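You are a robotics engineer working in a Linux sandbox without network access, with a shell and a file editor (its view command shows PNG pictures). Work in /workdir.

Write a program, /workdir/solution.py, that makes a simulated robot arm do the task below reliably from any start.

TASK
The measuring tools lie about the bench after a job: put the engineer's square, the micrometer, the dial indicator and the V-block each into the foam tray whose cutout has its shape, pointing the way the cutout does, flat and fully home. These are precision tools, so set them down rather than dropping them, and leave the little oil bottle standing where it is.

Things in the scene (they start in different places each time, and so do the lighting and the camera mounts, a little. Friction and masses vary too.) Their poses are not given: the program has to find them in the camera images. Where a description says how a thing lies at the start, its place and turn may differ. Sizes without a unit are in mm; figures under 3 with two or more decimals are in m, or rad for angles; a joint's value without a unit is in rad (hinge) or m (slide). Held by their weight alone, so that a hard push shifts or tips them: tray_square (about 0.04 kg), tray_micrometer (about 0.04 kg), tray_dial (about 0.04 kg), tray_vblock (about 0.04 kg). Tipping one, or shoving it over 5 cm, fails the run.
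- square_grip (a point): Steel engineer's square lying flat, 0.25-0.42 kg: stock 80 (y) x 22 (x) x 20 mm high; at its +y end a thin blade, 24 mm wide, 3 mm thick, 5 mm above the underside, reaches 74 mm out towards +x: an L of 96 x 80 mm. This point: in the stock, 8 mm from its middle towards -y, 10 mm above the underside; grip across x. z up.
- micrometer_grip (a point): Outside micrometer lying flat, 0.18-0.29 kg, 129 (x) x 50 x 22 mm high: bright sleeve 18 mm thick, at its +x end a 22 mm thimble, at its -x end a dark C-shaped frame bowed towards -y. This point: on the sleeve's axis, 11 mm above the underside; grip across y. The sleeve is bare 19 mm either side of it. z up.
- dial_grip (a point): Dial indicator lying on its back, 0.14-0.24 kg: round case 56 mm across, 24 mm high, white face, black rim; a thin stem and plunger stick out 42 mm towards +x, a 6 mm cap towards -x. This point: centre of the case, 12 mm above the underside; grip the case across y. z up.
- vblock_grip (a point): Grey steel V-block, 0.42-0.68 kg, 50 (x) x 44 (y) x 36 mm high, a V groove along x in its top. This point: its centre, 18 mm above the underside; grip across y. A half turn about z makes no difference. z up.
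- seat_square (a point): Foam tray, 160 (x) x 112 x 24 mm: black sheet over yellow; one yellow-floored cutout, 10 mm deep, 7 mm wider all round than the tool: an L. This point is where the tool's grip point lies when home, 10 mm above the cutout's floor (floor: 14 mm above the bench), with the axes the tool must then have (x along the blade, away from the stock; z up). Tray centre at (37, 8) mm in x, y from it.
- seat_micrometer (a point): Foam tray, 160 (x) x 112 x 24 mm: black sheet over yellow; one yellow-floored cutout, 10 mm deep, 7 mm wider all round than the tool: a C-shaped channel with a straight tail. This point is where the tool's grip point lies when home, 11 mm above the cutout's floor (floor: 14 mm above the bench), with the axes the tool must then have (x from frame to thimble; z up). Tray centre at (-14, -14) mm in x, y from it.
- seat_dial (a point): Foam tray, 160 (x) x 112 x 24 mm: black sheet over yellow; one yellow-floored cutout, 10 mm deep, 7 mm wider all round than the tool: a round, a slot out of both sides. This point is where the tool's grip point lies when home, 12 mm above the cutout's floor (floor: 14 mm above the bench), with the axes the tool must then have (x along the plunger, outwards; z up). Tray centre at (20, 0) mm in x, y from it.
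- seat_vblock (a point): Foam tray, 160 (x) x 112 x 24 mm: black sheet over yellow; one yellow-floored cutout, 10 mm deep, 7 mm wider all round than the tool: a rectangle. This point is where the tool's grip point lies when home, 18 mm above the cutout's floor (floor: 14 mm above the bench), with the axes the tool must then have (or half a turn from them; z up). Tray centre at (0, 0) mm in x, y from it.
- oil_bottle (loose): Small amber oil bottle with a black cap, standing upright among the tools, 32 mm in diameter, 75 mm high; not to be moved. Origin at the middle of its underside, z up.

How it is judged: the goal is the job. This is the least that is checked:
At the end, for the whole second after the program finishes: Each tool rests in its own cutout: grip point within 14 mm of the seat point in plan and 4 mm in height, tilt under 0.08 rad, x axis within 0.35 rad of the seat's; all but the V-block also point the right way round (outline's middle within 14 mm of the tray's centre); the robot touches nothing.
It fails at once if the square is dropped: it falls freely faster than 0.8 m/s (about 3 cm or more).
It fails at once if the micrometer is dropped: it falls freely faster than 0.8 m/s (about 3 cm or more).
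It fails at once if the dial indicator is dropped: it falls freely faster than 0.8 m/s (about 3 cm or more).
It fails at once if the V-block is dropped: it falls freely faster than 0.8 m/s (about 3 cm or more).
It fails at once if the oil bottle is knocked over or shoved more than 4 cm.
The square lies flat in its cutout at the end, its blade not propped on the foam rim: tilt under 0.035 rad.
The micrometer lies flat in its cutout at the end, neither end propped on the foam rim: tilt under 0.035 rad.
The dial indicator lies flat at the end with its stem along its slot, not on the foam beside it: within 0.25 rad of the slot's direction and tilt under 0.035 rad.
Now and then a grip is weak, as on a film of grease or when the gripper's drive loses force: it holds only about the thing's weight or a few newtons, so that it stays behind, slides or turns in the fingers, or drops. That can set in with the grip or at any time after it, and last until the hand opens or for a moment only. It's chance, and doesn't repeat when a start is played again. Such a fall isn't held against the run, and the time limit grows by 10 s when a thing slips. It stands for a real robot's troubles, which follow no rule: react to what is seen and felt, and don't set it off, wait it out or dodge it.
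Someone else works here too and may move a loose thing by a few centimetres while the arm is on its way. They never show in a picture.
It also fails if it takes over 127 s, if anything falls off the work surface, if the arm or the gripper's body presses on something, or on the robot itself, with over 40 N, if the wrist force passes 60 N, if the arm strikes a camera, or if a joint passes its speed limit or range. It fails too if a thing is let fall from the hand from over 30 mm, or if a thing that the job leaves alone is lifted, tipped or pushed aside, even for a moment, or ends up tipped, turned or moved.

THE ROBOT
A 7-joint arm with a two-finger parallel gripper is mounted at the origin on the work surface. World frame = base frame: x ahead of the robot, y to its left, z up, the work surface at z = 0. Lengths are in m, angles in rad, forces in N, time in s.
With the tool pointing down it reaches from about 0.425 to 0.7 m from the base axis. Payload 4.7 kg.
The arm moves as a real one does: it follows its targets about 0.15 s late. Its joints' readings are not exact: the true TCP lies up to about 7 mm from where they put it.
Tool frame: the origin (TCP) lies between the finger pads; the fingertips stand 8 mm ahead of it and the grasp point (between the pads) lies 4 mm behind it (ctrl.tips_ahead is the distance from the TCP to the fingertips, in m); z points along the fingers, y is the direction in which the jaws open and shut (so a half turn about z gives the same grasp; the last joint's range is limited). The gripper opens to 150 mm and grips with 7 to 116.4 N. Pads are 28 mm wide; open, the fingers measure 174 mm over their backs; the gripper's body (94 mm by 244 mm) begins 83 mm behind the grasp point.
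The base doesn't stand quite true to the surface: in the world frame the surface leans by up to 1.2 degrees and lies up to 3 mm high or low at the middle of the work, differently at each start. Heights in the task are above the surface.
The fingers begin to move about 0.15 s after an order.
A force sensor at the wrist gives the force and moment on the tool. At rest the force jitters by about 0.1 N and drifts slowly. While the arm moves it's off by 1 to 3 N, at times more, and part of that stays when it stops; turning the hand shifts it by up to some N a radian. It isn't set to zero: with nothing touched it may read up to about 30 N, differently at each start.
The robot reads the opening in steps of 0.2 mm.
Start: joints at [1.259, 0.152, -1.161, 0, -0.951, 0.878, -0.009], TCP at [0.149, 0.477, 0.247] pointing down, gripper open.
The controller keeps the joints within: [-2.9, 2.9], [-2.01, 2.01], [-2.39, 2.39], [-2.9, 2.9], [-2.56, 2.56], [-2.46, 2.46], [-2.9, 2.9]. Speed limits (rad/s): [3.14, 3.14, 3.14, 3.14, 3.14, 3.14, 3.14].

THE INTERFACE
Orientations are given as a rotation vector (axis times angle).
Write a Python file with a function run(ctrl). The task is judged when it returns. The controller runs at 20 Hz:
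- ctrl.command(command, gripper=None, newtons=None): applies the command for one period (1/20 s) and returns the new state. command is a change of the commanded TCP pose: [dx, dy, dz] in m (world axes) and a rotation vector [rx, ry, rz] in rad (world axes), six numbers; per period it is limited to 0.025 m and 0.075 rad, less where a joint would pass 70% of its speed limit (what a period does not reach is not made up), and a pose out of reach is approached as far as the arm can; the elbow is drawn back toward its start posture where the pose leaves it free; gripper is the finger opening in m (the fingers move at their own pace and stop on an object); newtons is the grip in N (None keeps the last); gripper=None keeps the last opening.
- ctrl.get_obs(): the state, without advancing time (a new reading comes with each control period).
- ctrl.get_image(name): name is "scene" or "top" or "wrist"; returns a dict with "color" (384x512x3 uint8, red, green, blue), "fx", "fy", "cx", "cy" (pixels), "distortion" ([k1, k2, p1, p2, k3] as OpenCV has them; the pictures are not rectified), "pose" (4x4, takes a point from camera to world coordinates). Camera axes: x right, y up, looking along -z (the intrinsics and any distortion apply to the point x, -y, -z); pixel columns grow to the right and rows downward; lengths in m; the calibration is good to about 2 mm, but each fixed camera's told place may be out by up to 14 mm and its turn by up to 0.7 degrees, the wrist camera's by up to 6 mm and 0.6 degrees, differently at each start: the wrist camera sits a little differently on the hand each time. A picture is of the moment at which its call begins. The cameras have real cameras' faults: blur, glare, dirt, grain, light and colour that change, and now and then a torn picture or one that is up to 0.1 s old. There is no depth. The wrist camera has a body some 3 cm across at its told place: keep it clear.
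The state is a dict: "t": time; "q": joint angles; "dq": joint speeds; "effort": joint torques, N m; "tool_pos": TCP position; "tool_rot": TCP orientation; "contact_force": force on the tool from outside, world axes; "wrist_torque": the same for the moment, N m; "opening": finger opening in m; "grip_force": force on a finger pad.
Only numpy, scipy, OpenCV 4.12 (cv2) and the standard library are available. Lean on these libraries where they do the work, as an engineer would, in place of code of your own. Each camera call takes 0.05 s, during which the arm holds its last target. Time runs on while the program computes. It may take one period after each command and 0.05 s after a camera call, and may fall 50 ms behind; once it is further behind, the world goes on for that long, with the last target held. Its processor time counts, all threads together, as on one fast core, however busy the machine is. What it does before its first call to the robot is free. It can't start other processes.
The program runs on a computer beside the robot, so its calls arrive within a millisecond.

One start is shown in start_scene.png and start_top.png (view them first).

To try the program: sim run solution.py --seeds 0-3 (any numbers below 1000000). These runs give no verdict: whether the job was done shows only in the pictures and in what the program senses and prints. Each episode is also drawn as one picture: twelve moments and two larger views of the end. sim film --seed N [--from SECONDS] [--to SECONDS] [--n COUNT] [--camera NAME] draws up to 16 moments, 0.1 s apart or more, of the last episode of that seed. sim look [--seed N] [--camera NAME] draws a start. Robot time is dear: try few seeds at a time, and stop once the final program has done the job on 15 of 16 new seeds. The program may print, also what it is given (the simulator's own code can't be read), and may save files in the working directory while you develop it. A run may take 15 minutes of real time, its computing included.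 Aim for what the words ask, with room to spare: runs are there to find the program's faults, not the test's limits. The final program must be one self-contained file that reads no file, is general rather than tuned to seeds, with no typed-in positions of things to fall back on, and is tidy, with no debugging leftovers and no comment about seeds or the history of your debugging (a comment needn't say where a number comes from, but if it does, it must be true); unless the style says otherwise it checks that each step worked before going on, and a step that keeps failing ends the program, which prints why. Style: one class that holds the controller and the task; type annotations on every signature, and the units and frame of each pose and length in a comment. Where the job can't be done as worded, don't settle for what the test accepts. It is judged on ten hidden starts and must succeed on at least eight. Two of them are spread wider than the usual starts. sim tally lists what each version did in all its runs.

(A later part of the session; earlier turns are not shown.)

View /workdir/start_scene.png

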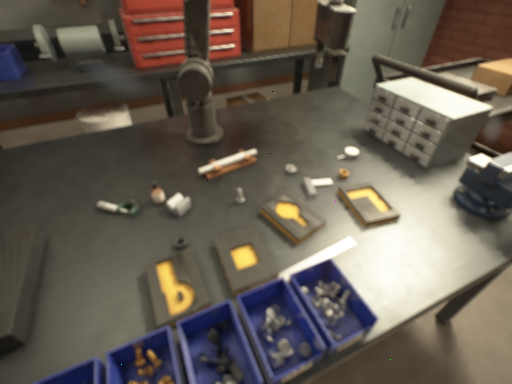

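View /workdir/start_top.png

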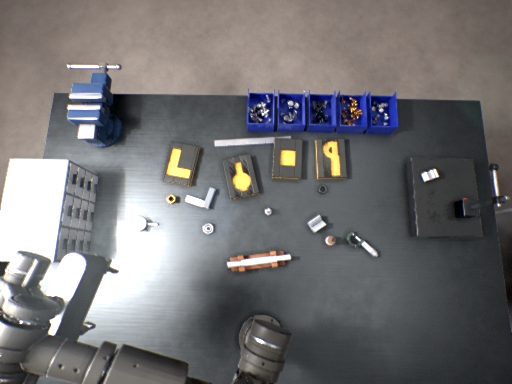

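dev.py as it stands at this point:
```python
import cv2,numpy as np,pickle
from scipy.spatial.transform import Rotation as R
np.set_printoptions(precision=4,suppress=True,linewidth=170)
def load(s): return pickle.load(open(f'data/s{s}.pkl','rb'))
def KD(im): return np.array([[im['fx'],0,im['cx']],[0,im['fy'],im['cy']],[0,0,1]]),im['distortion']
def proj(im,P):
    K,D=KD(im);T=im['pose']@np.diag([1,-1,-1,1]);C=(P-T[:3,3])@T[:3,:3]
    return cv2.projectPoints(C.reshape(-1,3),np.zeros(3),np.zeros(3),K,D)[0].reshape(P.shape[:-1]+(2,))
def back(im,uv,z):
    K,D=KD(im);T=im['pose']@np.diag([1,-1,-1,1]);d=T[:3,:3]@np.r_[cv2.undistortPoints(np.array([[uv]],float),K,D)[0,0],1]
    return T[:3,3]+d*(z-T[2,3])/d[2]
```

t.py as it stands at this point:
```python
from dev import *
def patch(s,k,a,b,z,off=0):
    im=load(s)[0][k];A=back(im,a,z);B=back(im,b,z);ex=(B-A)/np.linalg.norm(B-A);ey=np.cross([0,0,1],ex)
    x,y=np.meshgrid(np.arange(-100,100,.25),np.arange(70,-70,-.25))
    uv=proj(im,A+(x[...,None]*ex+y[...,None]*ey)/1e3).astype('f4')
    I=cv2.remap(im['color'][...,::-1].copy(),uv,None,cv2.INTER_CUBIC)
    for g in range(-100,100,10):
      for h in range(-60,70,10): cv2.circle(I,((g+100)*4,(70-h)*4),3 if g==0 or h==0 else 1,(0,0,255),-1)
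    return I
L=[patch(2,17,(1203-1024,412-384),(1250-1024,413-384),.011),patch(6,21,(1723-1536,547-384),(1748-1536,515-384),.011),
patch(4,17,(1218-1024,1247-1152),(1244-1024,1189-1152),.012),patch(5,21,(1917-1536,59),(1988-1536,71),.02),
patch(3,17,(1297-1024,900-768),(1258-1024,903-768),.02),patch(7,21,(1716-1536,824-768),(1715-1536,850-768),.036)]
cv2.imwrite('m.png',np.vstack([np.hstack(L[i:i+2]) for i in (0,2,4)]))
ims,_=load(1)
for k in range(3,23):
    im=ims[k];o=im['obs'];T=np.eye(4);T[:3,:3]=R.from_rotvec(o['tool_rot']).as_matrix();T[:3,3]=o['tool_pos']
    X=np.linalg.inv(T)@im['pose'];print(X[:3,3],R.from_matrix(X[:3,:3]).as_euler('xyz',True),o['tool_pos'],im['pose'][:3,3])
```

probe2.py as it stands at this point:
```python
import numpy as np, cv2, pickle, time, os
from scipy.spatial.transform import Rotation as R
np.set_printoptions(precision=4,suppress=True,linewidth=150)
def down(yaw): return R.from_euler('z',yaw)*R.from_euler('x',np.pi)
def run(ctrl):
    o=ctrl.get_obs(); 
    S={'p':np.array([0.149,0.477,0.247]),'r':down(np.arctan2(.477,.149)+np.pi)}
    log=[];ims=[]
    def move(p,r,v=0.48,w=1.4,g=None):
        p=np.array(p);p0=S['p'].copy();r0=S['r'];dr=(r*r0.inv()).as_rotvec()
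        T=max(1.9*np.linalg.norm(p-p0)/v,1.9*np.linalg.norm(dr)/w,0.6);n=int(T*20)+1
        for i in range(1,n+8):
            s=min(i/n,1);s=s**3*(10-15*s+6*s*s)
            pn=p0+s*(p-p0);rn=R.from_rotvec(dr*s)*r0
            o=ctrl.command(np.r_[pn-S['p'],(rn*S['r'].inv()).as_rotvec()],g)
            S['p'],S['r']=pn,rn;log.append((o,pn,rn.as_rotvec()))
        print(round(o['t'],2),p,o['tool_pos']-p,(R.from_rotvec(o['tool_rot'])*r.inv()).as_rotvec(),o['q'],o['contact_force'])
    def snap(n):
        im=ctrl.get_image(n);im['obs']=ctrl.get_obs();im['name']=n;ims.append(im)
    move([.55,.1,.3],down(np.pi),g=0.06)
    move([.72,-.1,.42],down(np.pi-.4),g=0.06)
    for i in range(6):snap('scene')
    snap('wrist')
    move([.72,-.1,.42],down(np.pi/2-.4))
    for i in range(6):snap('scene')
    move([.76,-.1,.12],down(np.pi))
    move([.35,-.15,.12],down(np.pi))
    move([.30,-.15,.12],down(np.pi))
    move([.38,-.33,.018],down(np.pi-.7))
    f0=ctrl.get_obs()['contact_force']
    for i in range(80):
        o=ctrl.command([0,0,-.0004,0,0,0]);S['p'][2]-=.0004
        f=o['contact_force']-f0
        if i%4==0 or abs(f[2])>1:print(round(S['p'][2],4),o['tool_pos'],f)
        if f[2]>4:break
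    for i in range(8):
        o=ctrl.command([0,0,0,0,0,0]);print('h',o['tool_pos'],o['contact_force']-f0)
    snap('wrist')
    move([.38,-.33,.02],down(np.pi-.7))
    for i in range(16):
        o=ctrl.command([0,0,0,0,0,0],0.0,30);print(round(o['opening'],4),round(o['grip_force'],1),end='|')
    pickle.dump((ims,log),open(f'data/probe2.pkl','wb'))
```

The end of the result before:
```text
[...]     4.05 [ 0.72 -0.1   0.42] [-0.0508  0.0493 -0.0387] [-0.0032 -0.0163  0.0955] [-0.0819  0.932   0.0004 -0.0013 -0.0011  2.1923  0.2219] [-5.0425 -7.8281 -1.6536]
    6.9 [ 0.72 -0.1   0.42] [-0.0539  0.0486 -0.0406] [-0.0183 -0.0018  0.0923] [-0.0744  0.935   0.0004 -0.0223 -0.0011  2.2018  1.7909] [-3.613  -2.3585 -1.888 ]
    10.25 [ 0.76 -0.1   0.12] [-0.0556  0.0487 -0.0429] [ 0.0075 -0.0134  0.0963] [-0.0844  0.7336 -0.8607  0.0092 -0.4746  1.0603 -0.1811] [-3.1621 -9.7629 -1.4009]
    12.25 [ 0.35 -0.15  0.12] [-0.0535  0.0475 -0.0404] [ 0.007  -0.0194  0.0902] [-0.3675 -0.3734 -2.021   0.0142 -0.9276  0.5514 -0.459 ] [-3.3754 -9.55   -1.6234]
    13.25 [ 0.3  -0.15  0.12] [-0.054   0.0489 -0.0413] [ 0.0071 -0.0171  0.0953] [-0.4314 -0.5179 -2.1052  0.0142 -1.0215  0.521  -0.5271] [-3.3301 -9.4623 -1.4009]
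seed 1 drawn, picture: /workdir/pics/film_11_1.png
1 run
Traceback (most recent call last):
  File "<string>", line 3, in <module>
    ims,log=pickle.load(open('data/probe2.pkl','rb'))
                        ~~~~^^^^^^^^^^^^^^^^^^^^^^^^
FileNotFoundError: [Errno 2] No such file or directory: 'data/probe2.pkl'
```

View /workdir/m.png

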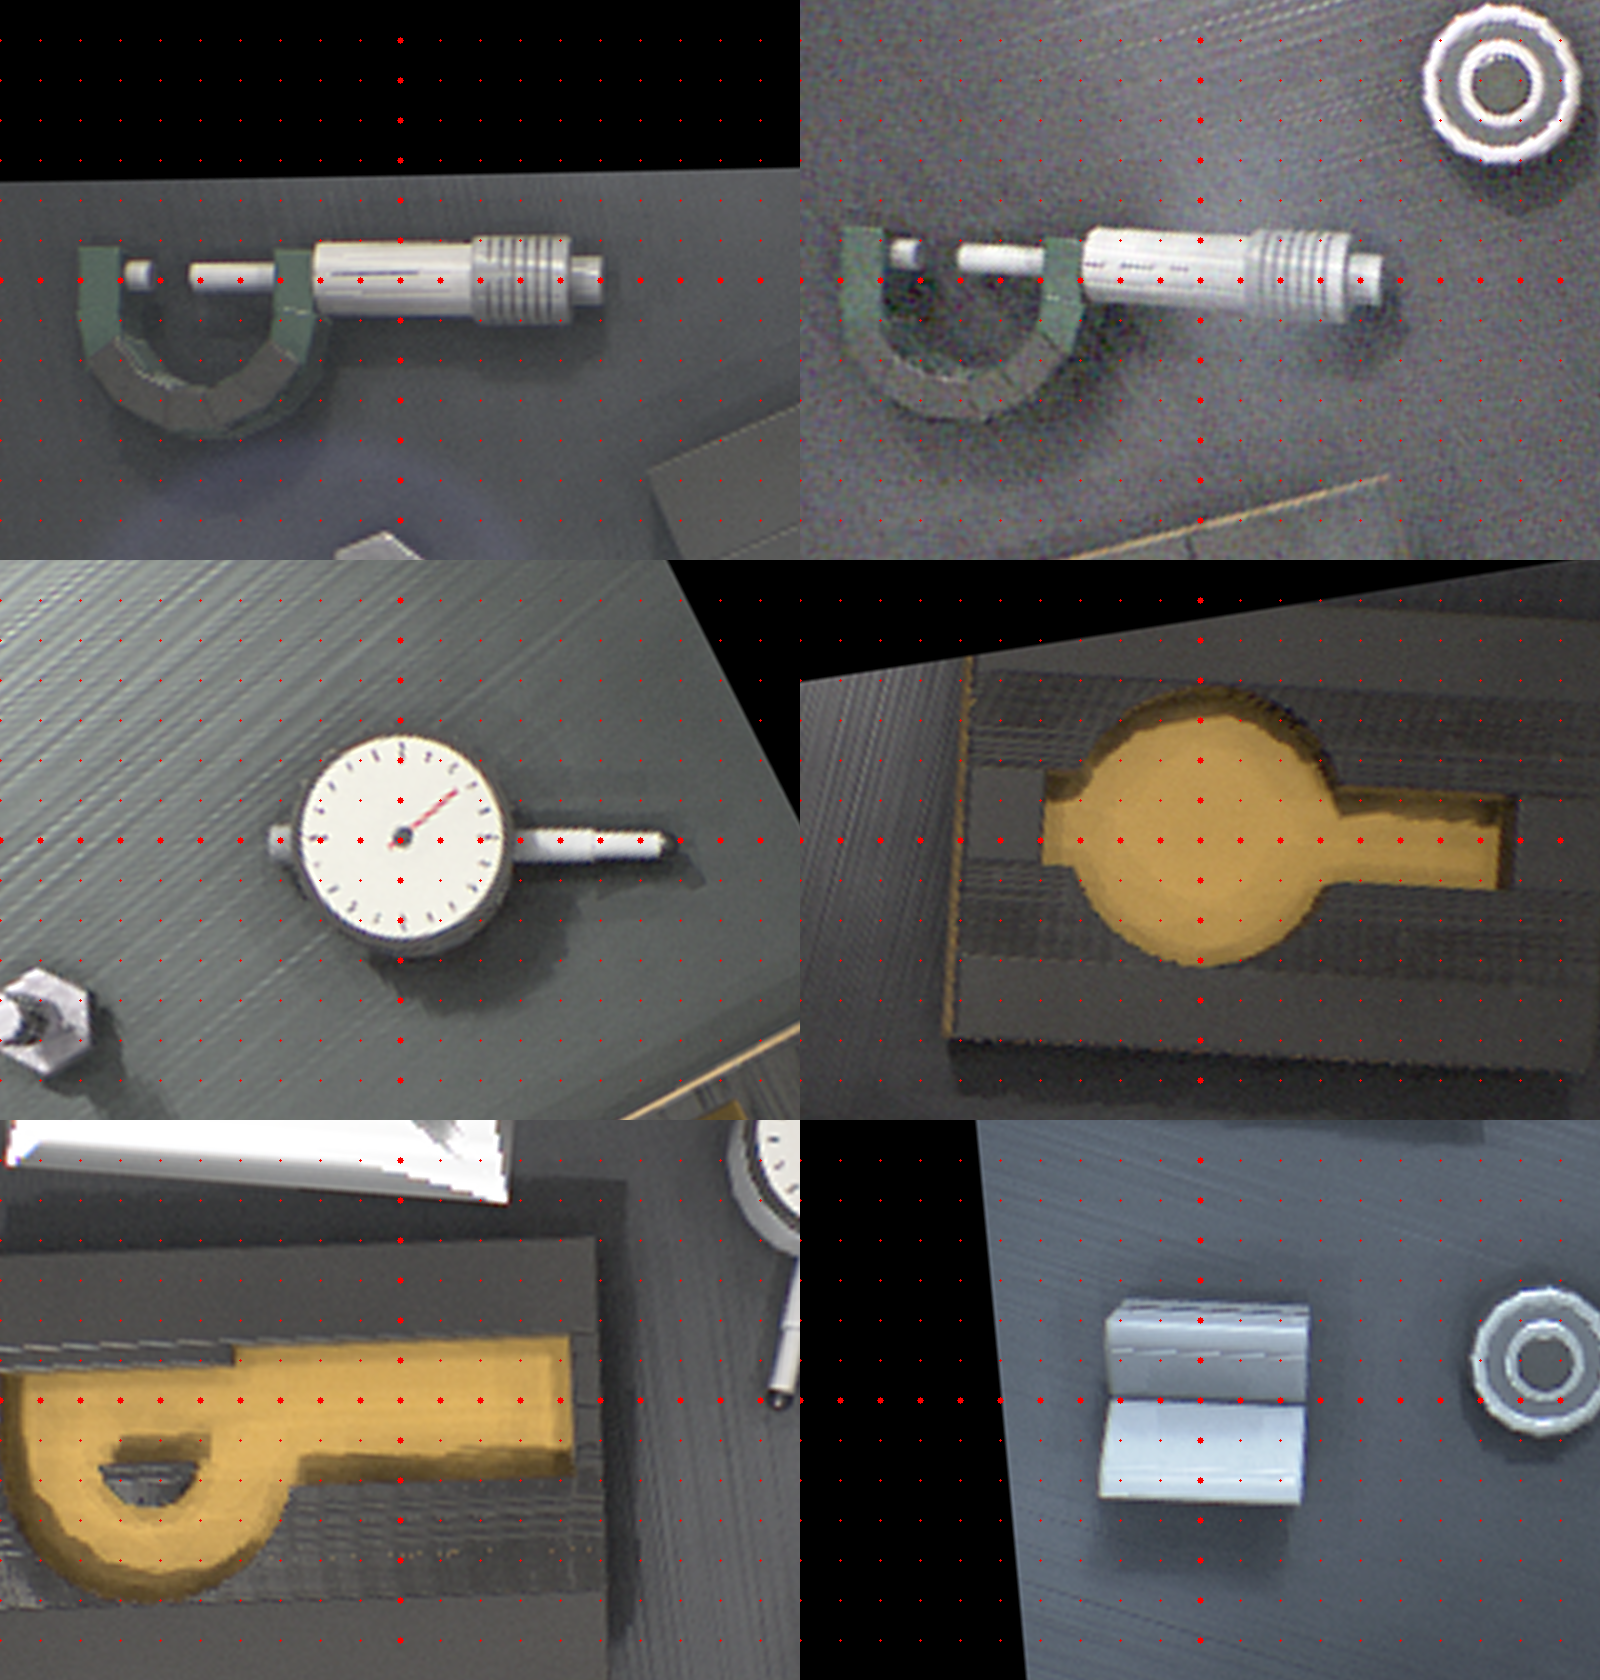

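```bash
cd /workdir; python3 - <<'E'
s=open('probe2.py').read()
s=s.replace("[.72,-.1,.42]","[.64,-.1,.33]").replace("    move([.76,-.1,.12],down(np.pi))\n","    move([.74,-.1,.14],down(np.pi))\n").replace("    move([.30,-.15,.12],down(np.pi))\n","    move([.38,-.33,.08],down(np.pi-.7))\n")
s=s.replace("    def snap(n)","        if np.linalg.norm(o['tool_pos']-p)>.005: S['p']=o['tool_pos'].copy();S['r']=R.from_rotvec(o['tool_rot'])\n    def snap(n)")
open('probe2.py','w').write(s)
E
sim run probe2.py --seeds 1; python3 -c "
from dev import *
ims,log=pickle.load(open('data/probe2.pkl','rb'))
A=[np.mean([i['color'][...,::-1] for i in ims[k:k+6]],0).astype('u1') for k in (0,7)]
for a,k in zip(A,(0,7)):
  o=ims[k]['obs'];print(proj(ims[k],o['tool_pos']+np.array([[0,0,0],[0,0,.05],[0,0,.1]])))
A=[cv2.resize((255*(a[:200,150:400]/255)**.6).astype('u1'),None,fx=4,fy=4,interpolation=cv2.INTER_CUBIC) for a in A]
cv2.imwrite('m.png',np.hstack(A))"
```

View /workdir/m.png

```text
seed 1: ran (19.3 s)
  peaks (forces smoothed over 0.04 s; joint_speed as a share of its limit): {'wrist_N': 13.52, 'joint_speed': 0.49}
  printed:
    2.55 [0.55 0.1  0.3 ] [-0.0019 -0.0017 -0.0006] [-0.0009  0.0057 -0.0029] [ 0.1691  0.3417 -0.8303  0.0001 -0.8883  1.0871  0.1721] [-5.0076 -9.316  -1.9009]
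    3.8 [ 0.64 -0.1   0.33] [-0.0013  0.     -0.0001] [-0.0008  0.004  -0.0034] [-0.1614  0.6801 -0.3493 -0.0016 -0.6688  1.4472  0.2411] [-4.3508 -7.9178 -2.2006]
    6.65 [ 0.64 -0.1   0.33] [ 0.0001 -0.     -0.0005] [-0.0001 -0.     -0.0004] [-0.162   0.664  -0.3862 -0.0002 -0.6222  1.469   1.8091] [-3.6097 -2.2804 -1.6824]
    10.0 [ 0.74 -0.1   0.14] [ 0.001   0.0004 -0.0002] [ 0.0003 -0.0025  0.0021] [-0.1402  0.9269 -0.426   0.0007 -0.507   1.2793 -0.1422] [-4.0133 -9.3281 -1.9242]
    11.95 [ 0.35 -0.15  0.12] [ 0.0011  0.0005 -0.0001] [ 0.0001 -0.0015  0.0004] [-0.4156 -0.1673 -1.7643  0.0007 -0.9351  0.6082 -0.416 ] [-3.7723 -9.7541 -1.6047]
    13.3 [ 0.38 -0.33  0.08] [-0.0006  0.0002 -0.0008] [ 0.0004 -0.0002 -0.0045] [-0.7252  0.1957 -1.5094  0.0004 -0.8098  0.6269 -0.0208] [-5.4352 -6.7065 -1.2587]
    14.3 [ 0.38  -0.33   0.018] [ 0.0008 -0.0001  0.    ] [-0.0007 -0.0014 -0.0001] [-0.7237  0.2563 -1.5875  0.0004 -0.7661  0.5302 -0.0237] [-5.2636 -6.8167 -1.4914]
    0.0176 [ 0.3809 -0.3301  0.018 ] [-0.0806 -0.1286  0.093 ]
    0.016 [ 0.3809 -0.3302  0.0168] [-0.3148  0.1862 -0.2727]
    0.0144 [ 0.3808 -0.3301  0.0151] [ 0.1968 -0.189  -0.2273]
    0.0128 [ 0.3807 -0.33    0.0135] [-0.3208 -0.0336 -0.1458]
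    0.0112 [ 0.3803 -0.3296  0.0118] [-0.3472 -0.6454 -0.1498]
    0.0096 [ 0.3802 -0.3295  0.0102] [ 0.1366 -0.3084 -0.0828]
    0.008 [ 0.38   -0.3294  0.0086] [-0.1513 -0.2682 -0.2434]
    0.0068 [ 0.3796 -0.3296  0.0074] [-0.4657 -0.9226  2.1604]
    0.0064 [ 0.3796 -0.3296  0.0074] [-0.6253  0.788   4.0043]
    h [ 0.3796 -0.3296  0.0073] [-0.7127  0.9721  6.4598]
    h [ 0.3796 -0.3296  0.0073] [-1.3973  1.2708  7.5852]
    h [ 0.3796 -0.3296  0.0073] [-1.4278  1.436   8.0328]
    h [ 0.3796 -0.3296  0.0073] [-1.5375  1.5193  9.1371]
    h [ 0.3796 -0.3296  0.0073] [-1.6715  1.3158  8.816 ]
    h [ 0.3796 -0.3296  0.0073] [-1.6416  1.5824  8.7583]
    h [ 0.3796 -0.3296  0.0073] [-1.4801  1.5323  9.4844]
    h [ 0.3796 -0.3296  0.0073] [-1.4599  1.6252  9.3675]
    17.2 [ 0.38 -0.33  0.02] [-0.0006  0.0006 -0.0014] [0.0008 0.0017 0.0022] [-0.7237  0.2578 -1.5824 -0.0005 -0.7817  0.5216 -0.0258] [-5.3048 -6.6476 -1.7819]
    0.0601 0.0|0.0601 0.0|0.0601 0.0|0.0551 0.0|0.0464 0.0|0.0362 0.0|0.0255 0.0|0.0146 0.0|0.0055 0.0|0.0018 0.0|0.0007 0.0|0.0005 0.0|0.0005 0.0|0.0005 0.0|0.0005 0.0|0.0005 0.0|
seed 1 drawn, picture: /workdir/pics/film_12_1.png
1 run
[[231.1172 127.7413]
 [228.7535 100.1175]
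 [226.0149  68.1176]]
[[231.2645 128.228 ]
 [228.9123 100.6489]
 [226.1873  68.7024]]
```

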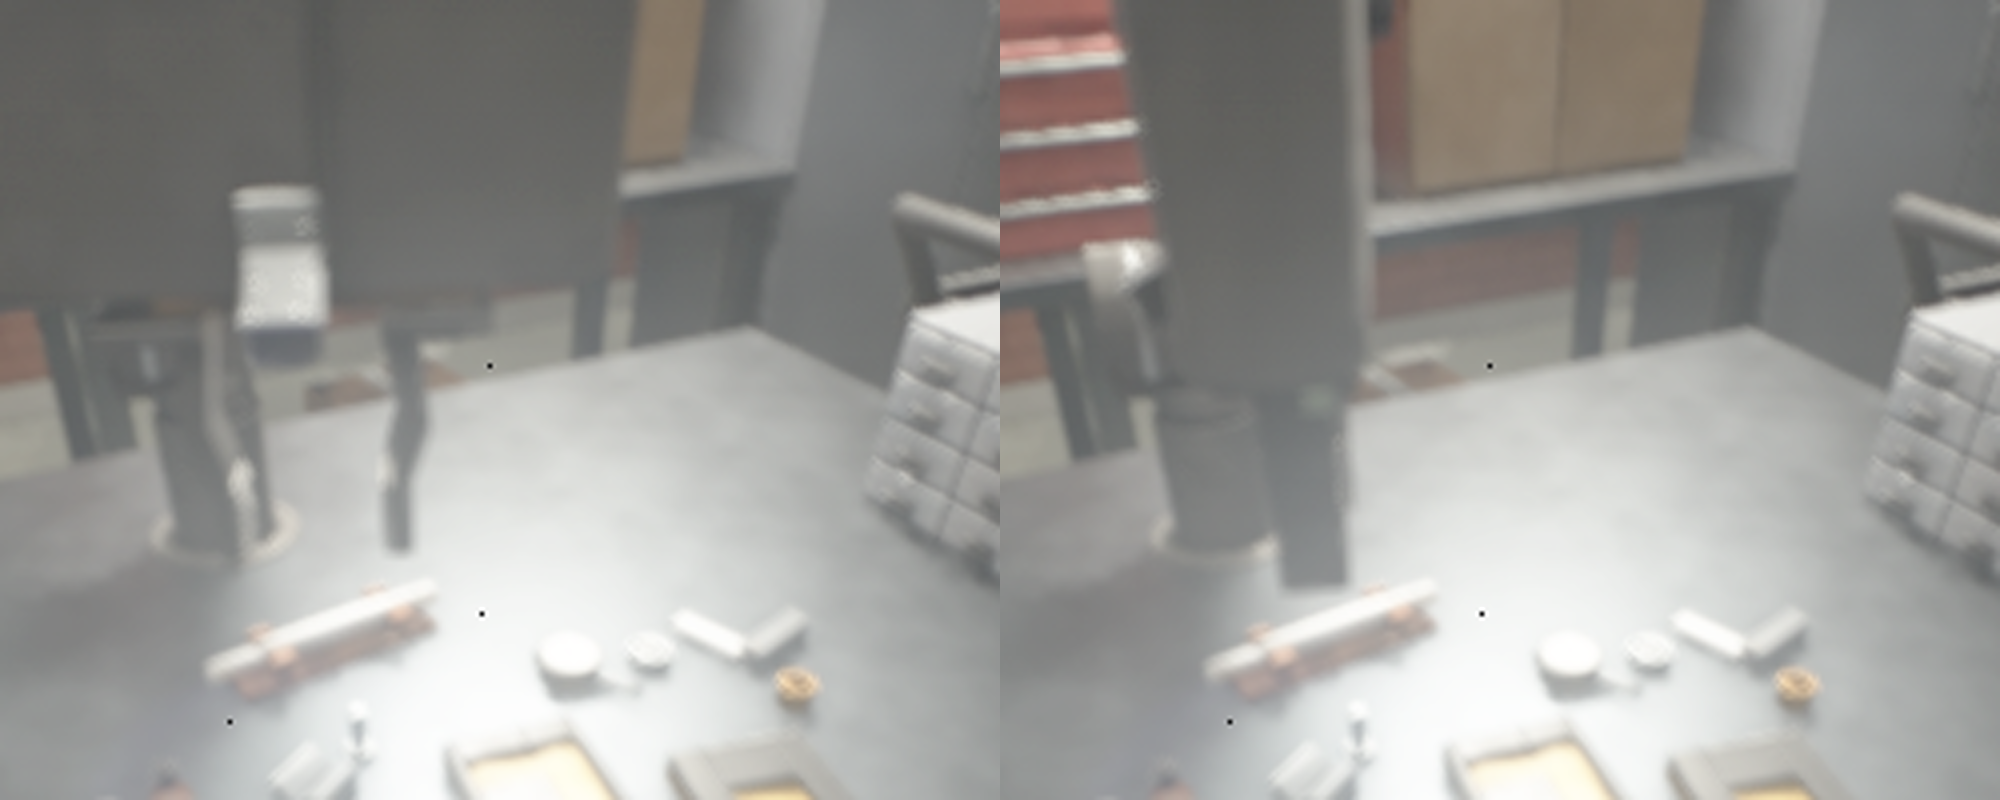

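```bash
cd /workdir; cat > vis.py <<'E'
from __future__ import annotations

from types import SimpleNamespace as Record
from typing import Any, Callable, Sequence

import cv2
import numpy as np
from scipy.optimize import least_squares
from scipy.spatial.transform import Rotation

Array = np.ndarray
MM = 1e-3

# How an edge shows: a step in brightness either way, a step down in brightness
# going outwards, or a step down in yellowness going outwards.
EITHER, BRIGHT, YELLOW = 0, 1, 2


def arc(x: float, y: float, radius: float, start: float, stop: float) -> list[tuple[float, float]]:
    """Points of an arc about (x, y); mm in the thing's frame, angles in degrees."""
    turns = np.radians(np.linspace(start, stop, int(abs(stop - start) / 5) + 2))
    return [(x + radius * np.cos(a), y + radius * np.sin(a)) for a in turns]


def box(x0: float, x1: float, y0: float, y1: float) -> list[tuple[float, float]]:
    """A closed rectangle, anticlockwise; mm in the thing's frame."""
    return [(x0, y0), (x1, y0), (x1, y1), (x0, y1), (x0, y0)]


def edge(line: Sequence[Sequence[float]], z: float | Sequence[float], kind: int = EITHER,
         weight: float = 1.0, foot: bool = False) -> Array:
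    """Samples of a polyline at height z (mm, the thing's frame; the inside is on its left).

    A row is [point (m), unit tangent, kind, weight, foot]. A foot edge is the
    bottom of a wall, and shows only when that wall faces the camera.
    """
    corners = np.c_[np.array(line, float), np.broadcast_to(z, len(line))]
    run = np.r_[0, np.cumsum(np.linalg.norm(np.diff(corners, axis=0), axis=1))]
    count = max(round(run[-1] / 3), 1)
    along = (np.arange(count) + 0.5) * run[-1] / count
    piece = np.searchsorted(run, along) - 1
    tangent = np.diff(corners, axis=0)[piece] / np.diff(run)[piece, None]
    point = corners[piece] + tangent * (along - run[piece])[:, None]
    return np.c_[point * MM, tangent, np.tile([kind, weight, foot], (count, 1))]


def shape(*edges: Array, period: float = 2 * np.pi) -> Record:
    """A thing's edge model in its own frame (m); it looks the same after a turn of period (rad)."""
    rows = np.vstack(edges)
    return Record(point=rows[:, :3], tangent=rows[:, 3:6], kind=rows[:, 6].astype(int), weight=rows[:, 7],
                  foot=rows[:, 8] > 0, period=period, middle=np.average(rows[:, :3], 0, rows[:, 7]))


def tray(x: float, y: float, *rims: Sequence[Sequence[float]], period: float = 2 * np.pi) -> Record:
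    """A tray with its centre at (x, y) and the given cutout rims; mm from the seat point."""
    return shape(*(edge(rim, 23, YELLOW) for rim in rims),
                 edge(box(x - 80, x + 80, y - 56, y + 56), 24, weight=0.1), period=period)


SHAPES = {
    "square": shape(
        edge(box(-11, 11, -32, 48), 20),
        edge(box(-11, 11, -32, 48), 0, weight=0.4, foot=True),
        edge([(14, 24), (85, 24), (85, 48), (14, 48)], 8)),
    "micrometer": shape(
        edge([(-21, -9), (18, -9)], 11), edge([(18, 9), (-21, 9), (-21, -9)], 11),
        edge([(18, -11), (42, -11), (42, -6)], 11), edge([(42, 6), (42, 11), (18, 11)], 11),
        edge([(43, -6), (50, -6), (50, 6), (43, 6)], 11),
        edge([(-31, 3.5), (-52, 3.5), (-52, -3.5), (-31, -3.5)], 11),
        edge([(-69, -3.5), (-62, -3.5), (-62, 3.5), (-69, 3.5)], 11),
        edge([(-69, 7), (-79, 7)] + arc(-50, -10, 29, 180, 360), 16, weight=0.3),
        edge(arc(-50, -10, 19, 360, 180), 16, weight=0.3)),
    "dial": shape(
        edge(arc(0, 0, 25.3, 0, 360), 24, BRIGHT),
        edge([(31, -4), (48, -4)], 12, weight=2), edge([(48, 4), (31, 4)], 12, weight=2),
        edge([(48, -3), (65, -3), (65, 3), (48, 3)], 12, weight=2)),
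    "vblock": shape(
        edge([(-25, -22), (25, -22)], 36), edge([(25, 22), (-25, 22)], 36),
        edge([(25, -22), (25, -16), (25, 0), (25, 16), (25, 22)], [36, 36, 20, 36, 36]),
        edge([(-25, 22), (-25, 16), (-25, 0), (-25, -16), (-25, -22)], [36, 36, 20, 36, 36]),
        edge([(-25, 0), (25, 0)], 20),
        edge(box(-25, 25, -22, 22), 0, weight=0.5, foot=True), period=np.pi),
    "tray_square": tray(37, 8, [(-18, -39), (18, -39), (18, 17), (92, 17), (92, 55), (-18, 55), (-18, -39)]),
    "tray_micrometer": tray(
        -14, -14,
        arc(-50, -10, 36, 180, 347) + [(57, -18), (57, 18), (-27, 18), (-27, 13), (-86, 13), (-86, -10)],
        arc(-50, -10, 12, 345, 195) + [(-38.4, -13)]),
    "tray_dial": tray(
        20, 0, [(77, -11.5), (77, 11.5)] + arc(0, 0, 35, 19, 161) + [(-41, 11.5), (-41, -11.5)]
        + arc(0, 0, 35, 199, 341) + [(77, -11.5)]),
    "tray_vblock": tray(0, 0, box(-32, 32, -29, 29), period=np.pi),
}


def wrap(angle: float | Array, period: float = 2 * np.pi) -> float | Array:
    """The angle (rad) brought within half a period of zero."""
    return (angle + period / 2) % period - period / 2


def turn(yaw: float) -> Array:
    """Rotation matrix of yaw (rad) about z."""
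    c, s = np.cos(yaw), np.sin(yaw)
    return np.array([[c, -s, 0], [s, c, 0], [0, 0, 1]])


def rigid(shift: Sequence[float], rotvec: Sequence[float]) -> Array:
    """4x4 transform from a shift (m) and a rotation vector (rad)."""
    matrix = np.eye(4)
    matrix[:3, :3], matrix[:3, 3] = cv2.Rodrigues(np.array(rotvec, float))[0], shift
    return matrix


def placed(pose: Array, points: Array) -> Array:
    """Points of a thing (m, its own frame) in the bench frame, for its pose [x, y, z, yaw]."""
    return points @ turn(pose[3]).T + pose[:3]


def project(view: Record, points: Array) -> Array:
    """Pixels of points (m, bench frame)."""
    rays = (points - view.pose[:3, 3]) @ view.pose[:3, :3] @ view.lens.T
    return rays[..., :2] / np.maximum(rays[..., 2:], 1e-3)


def unproject(view: Record, pixels: Array, z: float | Array) -> Array:
    """Where the pixels' rays pass the height z (m, bench frame)."""
    rays = np.c_[pixels, np.ones(len(pixels))] @ np.linalg.inv(view.lens).T @ view.pose[:3, :3].T
    return view.pose[:3, 3] + rays * ((z - view.pose[2, 3]) / rays[:, 2])[:, None]


def slopes(layers: Array, blur: float) -> Array:
    """Gradients [grey x, grey y, yellow x, yellow y] per pixel, after a blur (px)."""
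    smooth = cv2.GaussianBlur(layers, (0, 0), blur)
    dx, dy = (cv2.Scharr(smooth, cv2.CV_32F, i, 1 - i, scale=1 / 32) for i in (1, 0))
    return np.dstack([dx[..., 0], dy[..., 0], dx[..., 1], dy[..., 1]])


def make_view(image: dict[str, Any]) -> Record:
    """A wrist picture, undistorted and split into grey and yellowness; told is its world pose (m)."""
    lens = np.array([[image["fx"], 0, image["cx"]], [0, image["fy"], image["cy"]], [0, 0, 1]])
    size = image["color"].shape[1::-1]
    maps = cv2.initUndistortRectifyMap(lens, np.asarray(image["distortion"]), None, lens, size, cv2.CV_32FC1)
    color = cv2.remap(image["color"], *maps, cv2.INTER_LINEAR, borderMode=cv2.BORDER_REPLICATE).astype(np.float32)
    red, green, blue = cv2.split(cv2.GaussianBlur(color, (0, 0), 0.7))
    layers = np.dstack([color.mean(2), 250 * ((red + green) / 2 - blue) / (red + green + blue + 60)])
    return Record(lens=lens, layers=layers, slope=slopes(layers, 0.8), color=color,
                  told=image["pose"] @ np.diag([1.0, -1, -1, 1]), pose=None, clear=None)


def sample(image: Array, pixels: Array) -> Array:
    """Bilinear samples at a 2D array of pixels; zero outside the picture."""
    return cv2.remap(image, pixels.astype(np.float32), None, cv2.INTER_LINEAR)


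def edge_pixels(view: Record, model: Record, pose: Array) -> tuple[Array, Array, Array, Array]:
    """Each edge sample's pixel, inward normal in the picture, weight, and weight if nothing hides it."""
    points, tangent = placed(pose, model.point), model.tangent @ turn(pose[3]).T
    pixels = project(view, points)
    step = project(view, points + MM * tangent) - pixels
    normal = np.c_[step[:, 1], -step[:, 0]] / (np.linalg.norm(step, axis=1, keepdims=True) + 1e-9)
    eye = view.pose[:3, 3] - points
    facing = eye[:, 0] * tangent[:, 1] - eye[:, 1] * tangent[:, 0] > 0.08 * eye[:, 2]
    weight = model.weight * (facing | ~model.foot)
    return pixels, normal, weight, weight * (sample(view.clear, pixels[None])[0] > 0.99)


def edge_strength(slope: Array, normal: Array, kind: Array) -> tuple[Array, Array]:
    """The gradient across and along each edge, from samples of shape (edges, offsets, 4)."""
    gradient = np.where((kind == YELLOW)[:, None, None], slope[..., 2:], slope[..., :2])
    across = gradient[..., 0] * normal[:, :1] + gradient[..., 1] * normal[:, 1:]
    along = gradient[..., 1] * normal[:, :1] - gradient[..., 0] * normal[:, 1:]
    return np.where((kind == EITHER)[:, None], np.abs(across), np.maximum(across, 0)), np.abs(along)


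def fit(view: Record, model: Record, start: Array, free_height: bool = False) -> Record:
    """Pull a pose [x, y, z, yaw] (m, rad, bench frame) onto the picture's edges and rate the match.

    score is the share of the visible outline that lies on an edge, seen the share that is visible.
    """
    pose = np.array(start, float)
    stiffness = np.diag([1e4, 1e4, 1e4 if free_height else 1e14, 10])
    for reach in (9, 7, 5, 4, 3, 2, 2):  # px
        pixels, normal, _, weight = edge_pixels(view, model, pose)
        offsets = np.arange(-reach, reach + 0.25, 0.5)
        slope = sample(view.slope, pixels[:, None] + offsets[:, None] * normal[:, None])
        across, along = edge_strength(slope, normal, model.kind)
        strength = np.maximum(across - along, 0)
        peak = np.pad((across[:, 1:-1] >= across[:, :-2]) & (across[:, 1:-1] > across[:, 2:]), ((0, 0), (1, 1)))
        merit = peak * strength / (strength + 8) * np.exp(-0.7 * (offsets / reach) ** 2)
        rows, best = np.arange(len(pixels)), merit.argmax(1).clip(1, len(offsets) - 2)
        left, top, right = (across[rows, best + i] for i in (-1, 0, 1))
        miss = offsets[best] + 0.25 * np.clip((right - left) / (np.abs(2 * top - left - right) + 1e-6), -1, 1)
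        weight = weight * merit[rows, best]
        jacobian = np.stack([((project(view, placed(pose + step, model.point)) - pixels) * normal).sum(1) / 1e-4
                             for step in 1e-4 * np.eye(4)], 1)
        change = np.zeros(4)
        for _ in range(3):
            pull = jacobian.T * weight / (1 + ((miss - jacobian @ change) / (0.35 * reach)) ** 2)
            change = np.linalg.solve(pull @ jacobian + stiffness, pull @ miss)
        pose += change
    pixels, normal, whole, weight = edge_pixels(view, model, pose)
    slope = sample(view.slope, pixels[:, None] + np.array([-2.5, -0.7, 0, 0.7, 2.5])[:, None] * normal[:, None])
    across, along = edge_strength(slope, normal, model.kind)
    match = ((across ** 2 - along ** 2) / (across ** 2 + along ** 2 + 3.0 ** 2))[:, 1:4].max(1).clip(0)
    match *= (across[:, 1:4].max(1) / (np.maximum(across[:, 0], across[:, 4]) + 1e-6)).clip(0, 1) ** 2
    return Record(pose=pose, view=view, score=weight @ match / (weight.sum() + 1e-9), seen=weight.sum() / whole.sum())


CELL = 2.5 * MM  # plan-view resolution
DIRECTIONS = 16
LEVELS = np.array([10, 22, 35]) * MM  # heights above a thing's underside at which plan views are made


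def search(view: Record, names: Sequence[str], low: Array, high: Array, z: float = 0.0,
           keep: int = 2) -> dict[str, list[Array]]:
    """The likeliest rough poses of the named things between the corners low and high (m, bench frame).

    Slides each outline, at every turn, over plan views of the picture's edge directions.
    """
    pad = 45  # cells
    cols, rows = np.ceil((high - low) / CELL).astype(int) + 1
    corner = low - pad * CELL
    to_pixels = view.lens @ np.linalg.inv(view.pose)[:3]
    layers = cv2.GaussianBlur(view.layers, (0, 0), 0.8)
    maps: dict[tuple[int, int], list[Array]] = {}

    def edge_maps(level: int, kind: int) -> list[Array]:
        """For each direction, how well the plan view at that level shows such an edge near each cell."""
        if (level, kind) not in maps:
            warp = to_pixels @ [[CELL, 0, corner[0]], [0, CELL, corner[1]], [0, 0, z + LEVELS[level]], [0, 0, 1]]
            plan, clear = (cv2.warpPerspective(image, warp, (cols + 2 * pad, rows + 2 * pad),
                                               flags=cv2.INTER_LINEAR | cv2.WARP_INVERSE_MAP)
                           for image in (layers, view.clear))
            slope = slopes(plan, 0.5)
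            dx, dy = (np.ascontiguousarray(slope[..., i + 2 * (kind == YELLOW)]) for i in (0, 1))
            size = np.hypot(dx, dy)
            gain = 100 * (cv2.erode(clear, None) > 0.99) / (size + 0.7 * cv2.blur(size, (9, 9)) + 4)
            found = []
            for angle in np.arange(DIRECTIONS // (2 if kind == EITHER else 1)) * 2 * np.pi / DIRECTIONS:
                c, s = float(np.cos(angle)), float(np.sin(angle))
                across = np.abs(c * dx + s * dy) if kind == EITHER else c * dx + s * dy
                fitting = np.maximum((across - np.abs(c * dy - s * dx)) * gain, 0).astype(np.uint16)
                found.append(cv2.dilate(fitting, None))
            maps[level, kind] = found * (2 if kind == EITHER else 1)
        return maps[level, kind]

    result = {}
    for name in names:
        model = SHAPES[name]
        share = np.cumsum(model.weight * ~model.foot * (model.weight > 0.2))
        picked = np.searchsorted(share, (np.arange(48) + 0.5) / 48 * share[-1])
        sources = [edge_maps(int(np.abs(LEVELS - model.point[i, 2]).argmin()), model.kind[i]) for i in picked]
        inward = np.arctan2(model.tangent[picked, 0], -model.tangent[picked, 1])
        yaws = np.arange(0, model.period - 1e-6, np.pi / 24)
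        totals = np.zeros((len(yaws), rows, cols), np.uint16)
        for total, yaw in zip(totals, yaws):
            cells = np.rint((model.point[picked] - model.middle) @ turn(yaw).T / CELL).astype(int) + pad
            bins = np.rint((inward + yaw) * DIRECTIONS / (2 * np.pi)).astype(int) % DIRECTIONS
            for source, index, (i, j, _) in zip(sources, bins.tolist(), cells.tolist()):
                total += source[index][j:j + rows, i:i + cols]
        result[name] = []
        for _ in range(keep):
            k, j, i = np.unravel_index(totals.argmax(), totals.shape)
            origin = low + CELL * np.array([i, j]) - (turn(yaws[k]) @ model.middle)[:2]
            result[name].append(np.array([*origin, z, yaws[k]]))
            totals[np.abs(wrap(yaws - yaws[k], model.period)) < 0.5, max(j - 6, 0):j + 7, max(i - 6, 0):i + 7] = 0
    return result
E
cat >> dev.py <<'E'
from vis import *
def views(s):
    V=[]
    for im in load(s)[0][4::2]:
        v=make_view(im);v.pose=v.told.copy();v.obs=im['obs'];V.append(v)
    prof=np.median([np.abs(v.slope[140:220,270:345,1].mean(1)) for v in V],0);top=140+prof.argmax()
    m=np.zeros((384,512),'f4');m[2:top+75,2:-2]=1;m[top-4:,220:395]=0
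    for v in V:v.clear=m
    return V
def draw(I,v,name,pose,c=(0,0,255),k=1):
    px,_,_,w=edge_pixels(v,SHAPES[name],pose)
    for p in px[w>0]: cv2.circle(I,tuple(np.rint((p+.5)*k-.5).astype(int).tolist()),0 if k==1 else 1,c,-1)
E
cat > t.py <<'E'
from dev import *
import time,sys
cv2.setNumThreads(1)
ALL={}
for s in range(1,9):
    V=views(s);t=time.process_time();F={n:[] for n in SHAPES};ts=0
    for i,v in enumerate(V):
        c=unproject(v,np.array([[20,20],[490,20],[20,240],[490,240]]),.02)[:,:2]
        t1=time.process_time();r=search(v,list(SHAPES),c.min(0),c.max(0));ts+=time.process_time()-t1
        for n in r:
            for p in r[n]:
                f=fit(v,SHAPES[n],p);f.i=i;F[n].append(f)
    print('seed',s,time.process_time()-t,ts)
    I=[v.color[...,::-1].astype('u1').copy() for v in V]
    ALL[s]={}
    for n in F:
        L=sorted(F[n],key=lambda f:-f.score*min(1,f.seen/.9));b=L[0]
        same=lambda f:np.linalg.norm(f.pose[:2]-b.pose[:2])<.02 and abs(wrap(f.pose[3]-b.pose[3],SHAPES[n].period))<.2
        print(' %-16s'%n,b.pose,' '.join('%.2f/%.1f'%(f.score,f.seen) for f in L if same(f)),' | ',' '.join('%.2f/%.1f(%d)'%(f.score,f.seen,f.i) for f in [f for f in L if not same(f)][:3]))
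        ALL[s][n]=[(f.i,f.pose,f.score,f.seen) for f in L if same(f)]
        for f in L:
            if same(f): draw(I[f.i],f.view,n,f.pose)
    cv2.imwrite(f'data/det{s}.png',np.vstack([np.hstack([x[:290] for x in (I+I)[k:k+4]]) for k in (0,4,8)]))
pickle.dump(ALL,open('data/all.pkl','wb'))
E
python3 t.py
```

```text
seed 1 5.481546491 4.091649202999999
 square           [ 0.4297  0.393  -0.      3.4666] 0.93/0.8 0.84/1.0 0.92/0.7  |  0.63/1.0(8) 0.55/1.0(3) 0.54/0.9(2)
 micrometer       [ 0.4256 -0.2407  0.      2.3071] 0.83/1.0 0.78/0.9 0.77/1.0 0.80/0.7  |  0.44/1.0(7) 0.44/1.0(1) 0.41/1.0(1)
 dial             [ 0.3872  0.1926 -0.      0.5928] 0.97/1.0  |  0.71/0.8(8) 0.56/1.0(9) 0.53/1.0(7)
 vblock           [ 0.4495 -0.0647 -0.      2.1674] 0.91/1.0 0.82/1.0  |  0.54/0.9(0) 0.53/1.0(0) 0.51/1.0(1)
 tray_square      [ 0.4961  0.0896 -0.      6.1709] 0.86/0.9 0.75/1.0 0.72/1.0 0.68/0.9 0.51/1.0  |  0.50/1.0(3) 0.48/1.0(2) 0.39/1.0(8)
 tray_micrometer  [ 0.5891 -0.0912 -0.      3.3897] 0.83/1.0 0.81/1.0 0.65/0.9 0.58/0.9 0.77/0.5 0.45/1.0  |  0.39/1.0(0) 0.40/0.9(1) 0.38/1.0(2)
 tray_dial        [ 0.504  -0.3909 -0.      6.1733] 0.79/1.0 0.78/1.0 0.69/1.0  |  0.50/1.0(3) 0.49/1.0(4) 0.47/1.0(5)
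 tray_vblock      [ 0.6229  0.2397 -0.      2.9607] 0.80/1.0 0.62/1.0 0.61/1.0 0.62/0.6  |  0.50/1.0(0) 0.71/0.6(9) 0.39/1.0(7)
seed 2 6.521776769000001 4.577256409000002
 square           [0.4489 0.3853 0.     3.1294] 0.94/1.0 0.89/1.0 0.88/0.6  |  0.64/1.0(2) 0.64/0.9(2) 0.62/1.0(3)
 micrometer       [ 0.4616  0.0603 -0.      6.0528] 0.85/1.0 0.84/1.0  |  0.50/0.9(7) 0.48/0.9(6) 0.46/1.0(9)
 dial             [ 0.2989 -0.3264 -0.      6.0463] 0.79/1.0 0.94/0.7  |  0.54/1.0(6) 0.50/1.0(4) 0.46/1.0(9)
 vblock           [ 0.5651 -0.2037 -0.      0.2095] 0.95/1.0 0.85/1.0 0.76/1.0 0.72/1.0  |  0.56/1.0(0) 0.53/1.0(3) 0.52/1.0(7)
 tray_square      [ 0.5105 -0.3333 -0.      6.1154] 0.73/1.0 0.57/1.0 0.65/0.5 0.40/0.6  |  0.39/1.0(3) 0.38/1.0(0) 0.35/1.0(1)
 tray_micrometer  [ 0.4628  0.2132 -0.      3.2798] 0.75/0.8 0.54/1.0 0.51/1.0 0.69/0.6  |  0.36/1.0(3) 0.34/1.0(2) 0.34/1.0(4)
 tray_dial        [ 0.6508  0.2109 -0.      0.0901] 0.82/0.8 0.64/0.8 0.54/1.0 0.61/0.6 0.60/0.7  |  0.51/1.0(1) 0.40/0.8(8) 0.32/1.0(2)
 tray_vblock      [ 0.5936 -0.0366 -0.      0.1867] 0.82/1.0 0.59/1.0 0.59/1.0 0.55/1.0  |  0.38/1.0(7) 0.37/1.0(3) 0.35/1.0(1)
seed 3 4.195558913999999 2.9010147489999945
 square           [ 0.4824  0.2407 -0.      2.5221] 0.91/1.0 0.94/0.8  |  0.63/1.0(4) 0.55/1.0(6) 0.52/1.0(7)
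 micrometer       [ 0.4302 -0.451  -0.      3.2754] 0.89/1.0 0.78/1.0 0.81/0.6  |  0.56/0.9(6) 0.49/1.0(9) 0.49/1.0(4)
 dial             [ 0.4144 -0.1115 -0.      1.1981] 0.95/1.0 0.91/1.0  |  0.57/1.0(7) 0.51/1.0(2) 0.49/1.0(4)
 vblock           [ 0.6453  0.1798 -0.      1.3656] 0.53/1.0 0.43/1.0  |  0.52/1.0(2) 0.50/1.0(7) 0.50/1.0(9)
 tray_square      [ 0.5462  0.3358 -0.      6.1845] 0.89/1.0 0.89/1.0 0.89/1.0  |  0.63/0.7(0) 0.48/0.9(9) 0.38/1.0(3)
 tray_micrometer  [ 0.5493 -0.0574 -0.      3.053 ] 0.84/1.0 0.83/1.0 0.84/0.7 0.68/1.0 0.83/0.5  |  0.41/1.0(3) 0.40/1.0(9) 0.40/1.0(7)
 tray_dial        [ 0.5444 -0.2419 -0.      0.1311] 0.86/1.0 0.85/1.0 0.85/1.0 0.63/1.0  |  0.58/0.9(3) 0.54/0.9(6) 0.52/1.0(4)
 tray_vblock      [ 0.6428  0.1825 -0.      2.9391] 0.90/1.0 0.89/1.0 0.87/1.0 0.85/0.8  |  0.44/1.0(9) 0.43/1.0(3) 0.45/0.8(0)
seed 4 4.023938334 2.611370026000003
 square           [ 0.5922 -0.1987 -0.      0.9453] 0.94/1.0 0.94/1.0 0.92/1.0 0.95/0.8  |  0.61/1.0(5) 0.62/0.9(9) 0.54/0.9(0)
 micrometer       [ 0.42    0.3713 -0.      2.5568] 0.89/0.9 0.83/1.0  |  0.49/0.9(9) 0.48/1.0(2) 0.44/1.0(2)
 dial             [ 0.4612 -0.0069 -0.      0.9093] 0.94/1.0 0.94/0.7  |  0.54/1.0(7) 0.49/1.0(3) 0.46/1.0(9)
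 vblock           [ 0.4469 -0.2929 -0.      2.5221] 0.97/1.0  |  0.62/1.0(7) 0.55/1.0(9) 0.55/1.0(8)
 tray_square      [ 0.6136  0.3594 -0.      0.0622] 0.61/0.7 0.72/0.6 0.66/0.5  |  0.44/0.9(9) 0.39/1.0(2) 0.36/1.0(0)
 tray_micrometer  [ 0.6144 -0.0089 -0.      2.9571] 0.87/1.0 0.78/1.0 0.77/1.0 0.64/1.0 0.39/1.0  |  0.36/1.0(2) 0.34/1.0(3) 0.33/1.0(1)
 tray_dial        [ 0.5161 -0.4156 -0.      0.2378] 0.85/1.0 0.85/1.0 0.68/1.0  |  0.53/1.0(3) 0.53/1.0(4) 0.49/0.9(5)
 tray_vblock      [ 0.608   0.1837 -0.      0.0879] 0.81/1.0 0.80/1.0 0.66/0.9 0.61/1.0  |  0.44/1.0(9) 0.41/0.9(7) 0.39/1.0(0)
seed 5 5.304128771000002 3.4892317259999928
 square           [ 0.4208 -0.0296 -0.      5.74  ] 0.89/1.0  |  0.65/1.0(1) 0.60/1.0(4) 0.58/1.0(9)
 micrometer       [ 0.4114  0.4557 -0.      6.1775] 0.88/1.0 0.70/1.0 0.46/1.0  |  0.52/0.9(9) 0.52/0.8(9) 0.43/1.0(6)
 dial             [ 0.3303 -0.3278 -0.      3.9677] 0.79/0.9  |  0.50/1.0(4) 0.50/1.0(7) 0.45/1.0(0)
 vblock           [ 0.4523  0.1027 -0.      0.0497] 0.96/1.0  |  0.58/1.0(2) 0.53/1.0(3) 0.53/1.0(3)
 tray_square      [ 0.4866 -0.2105 -0.      6.0659] 0.74/1.0 0.71/1.0 0.73/0.7  |  0.46/0.8(6) 0.43/0.8(8) 0.37/1.0(7)
 tray_micrometer  [ 0.5285  0.1786 -0.      2.9119] 0.85/1.0 0.83/1.0 0.78/0.8 0.86/0.7 0.43/0.9  |  0.41/1.0(2) 0.38/1.0(4) 0.38/1.0(6)
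 tray_dial        [ 0.5493  0.3618 -0.      0.1905] 0.87/1.0 0.86/1.0 0.81/1.0  |  0.55/1.0(0) 0.54/1.0(1) 0.54/1.0(9)
 tray_vblock      [ 0.6385  0.0001 -0.      2.885 ] 0.87/1.0 0.78/1.0 0.72/1.0 0.70/0.9  |  0.44/0.9(8) 0.41/1.0(3) 0.40/1.0(4)
seed 6 4.375535937999999 2.820860904000007
 square           [ 0.5924 -0.0229  0.      1.0947] 0.92/1.0 0.92/1.0 0.92/1.0 0.93/0.9 0.53/1.0  |  0.58/1.0(7) 0.54/1.0(2) 0.51/1.0(5)
 micrometer       [0.3965 0.1806 0.     1.2219] 0.85/0.9 0.76/1.0  |  0.47/1.0(6) 0.45/1.0(9) 0.44/1.0(6)
 dial             [ 0.3852 -0.3391 -0.      6.1191] 0.95/1.0 0.98/0.8  |  0.54/1.0(5) 0.47/1.0(3) 0.47/1.0(8)
 vblock           [0.3133 0.3841 0.     1.9568] 0.83/0.9  |  0.51/1.0(3) 0.50/1.0(3) 0.49/1.0(2)
 tray_square      [ 0.5032  0.1488 -0.     -0.0282] 0.85/1.0 0.83/1.0 0.76/0.9 0.84/0.6  |  0.58/0.8(8) 0.46/1.0(2) 0.41/1.0(0)
 tray_micrometer  [0.4835 0.3462 0.     3.1507] 0.84/1.0 0.80/1.0 0.76/1.0 0.51/1.0  |  0.39/1.0(8) 0.39/1.0(0) 0.39/1.0(2)
 tray_dial        [ 0.5551 -0.3861 -0.      0.1798] 0.83/1.0 0.82/1.0 0.70/0.7 0.62/0.5  |  0.53/1.0(4) 0.52/1.0(3) 0.42/1.0(5)
 tray_vblock      [ 0.6475 -0.1587 -0.      3.0458] 0.83/1.0 0.80/1.0 0.76/0.9 0.79/0.6 0.70/0.5  |  0.45/1.0(0) 0.44/1.0(1) 0.41/1.0(9)
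seed 7 3.932098621999998 2.602466671000002
 square           [ 0.4393 -0.0357  0.      3.3744] 0.77/1.0 0.95/0.7  |  0.57/1.0(9) 0.53/1.0(3) 0.52/0.9(4)
 micrometer       [ 0.4928 -0.2499 -0.      5.744 ] 0.90/0.9 0.88/1.0 0.85/1.0  |  0.48/0.9(9) 0.48/1.0(3) 0.46/0.9(6)
 dial             [ 0.56    0.148  -0.      2.5862] 0.98/1.0 0.97/1.0 0.97/1.0 0.96/1.0 0.96/0.8  |  0.68/1.0(8) 0.57/1.0(1) 0.57/0.9(5)
 vblock           [0.3601 0.2834 0.     1.8395] 0.88/1.0  |  0.64/1.0(3) 0.55/1.0(7) 0.49/1.0(3)
 tray_square      [ 0.6757  0.1415 -0.      0.2468] 0.86/0.9 0.90/0.8 0.88/0.7  |  0.48/1.0(8) 0.36/0.9(4) 0.34/0.9(4)
 tray_micrometer  [ 0.4126 -0.3665 -0.      2.9201] 0.72/1.0 0.83/0.8 0.83/0.8 0.68/1.0 0.35/1.0  |  0.32/1.0(8) 0.32/0.9(8) 0.31/1.0(3)
 tray_dial        [0.5097 0.3038 0.     0.2239] 0.85/1.0 0.83/1.0 0.83/1.0 0.78/0.9  |  0.63/0.8(0) 0.53/1.0(9) 0.51/1.0(1)
 tray_vblock      [ 0.6352 -0.0927 -0.      3.0251] 0.84/1.0 0.83/1.0 0.82/1.0 0.87/0.5  |  0.42/1.0(4) 0.41/1.0(3) 0.40/1.0(2)
seed 8 4.200381809 2.764636864999993
 square           [ 0.472  -0.1047 -0.      0.0565] 0.93/0.9 0.92/0.8 0.91/0.7 0.84/0.8 0.97/0.6  |  0.60/1.0(0) 0.54/1.0(4) 0.53/1.0(6)
 micrometer       [0.2654 0.0802 0.     1.5401] 0.48/1.0  |  0.47/1.0(7) 0.47/1.0(0) 0.47/1.0(9)
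 dial             [ 0.5281  0.2348 -0.      5.6366] 0.97/1.0 0.97/1.0 0.96/1.0 0.96/0.7  |  0.58/1.0(0) 0.55/1.0(1) 0.68/0.7(9)
 vblock           [ 0.464  -0.2955  0.      0.2809] 0.96/1.0 0.90/1.0 0.80/1.0 0.86/0.8  |  0.51/1.0(9) 0.49/1.0(6) 0.47/1.0(1)
 tray_square      [ 0.5358  0.086  -0.      0.0702] 0.88/1.0 0.81/1.0 0.85/0.8 0.80/0.9 0.64/0.9  |  0.51/1.0(0) 0.51/1.0(3) 0.45/1.0(1)
 tray_micrometer  [ 0.6465 -0.1296 -0.      3.035 ] 0.81/1.0 0.74/1.0 0.75/0.8 0.39/0.9 0.62/0.5  |  0.52/0.7(1) 0.39/0.9(0) 0.38/1.0(8)
 tray_dial        [ 0.4767 -0.4273 -0.     -0.0524] 0.85/1.0 0.76/1.0 0.72/1.0  |  0.54/1.0(4) 0.49/0.9(5) 0.37/0.9(3)
 tray_vblock      [ 0.5811  0.3754 -0.      3.0032] 0.80/1.0 0.69/1.0 0.50/1.0  |  0.50/1.0(4) 0.44/0.9(7) 0.44/0.9(2)
```

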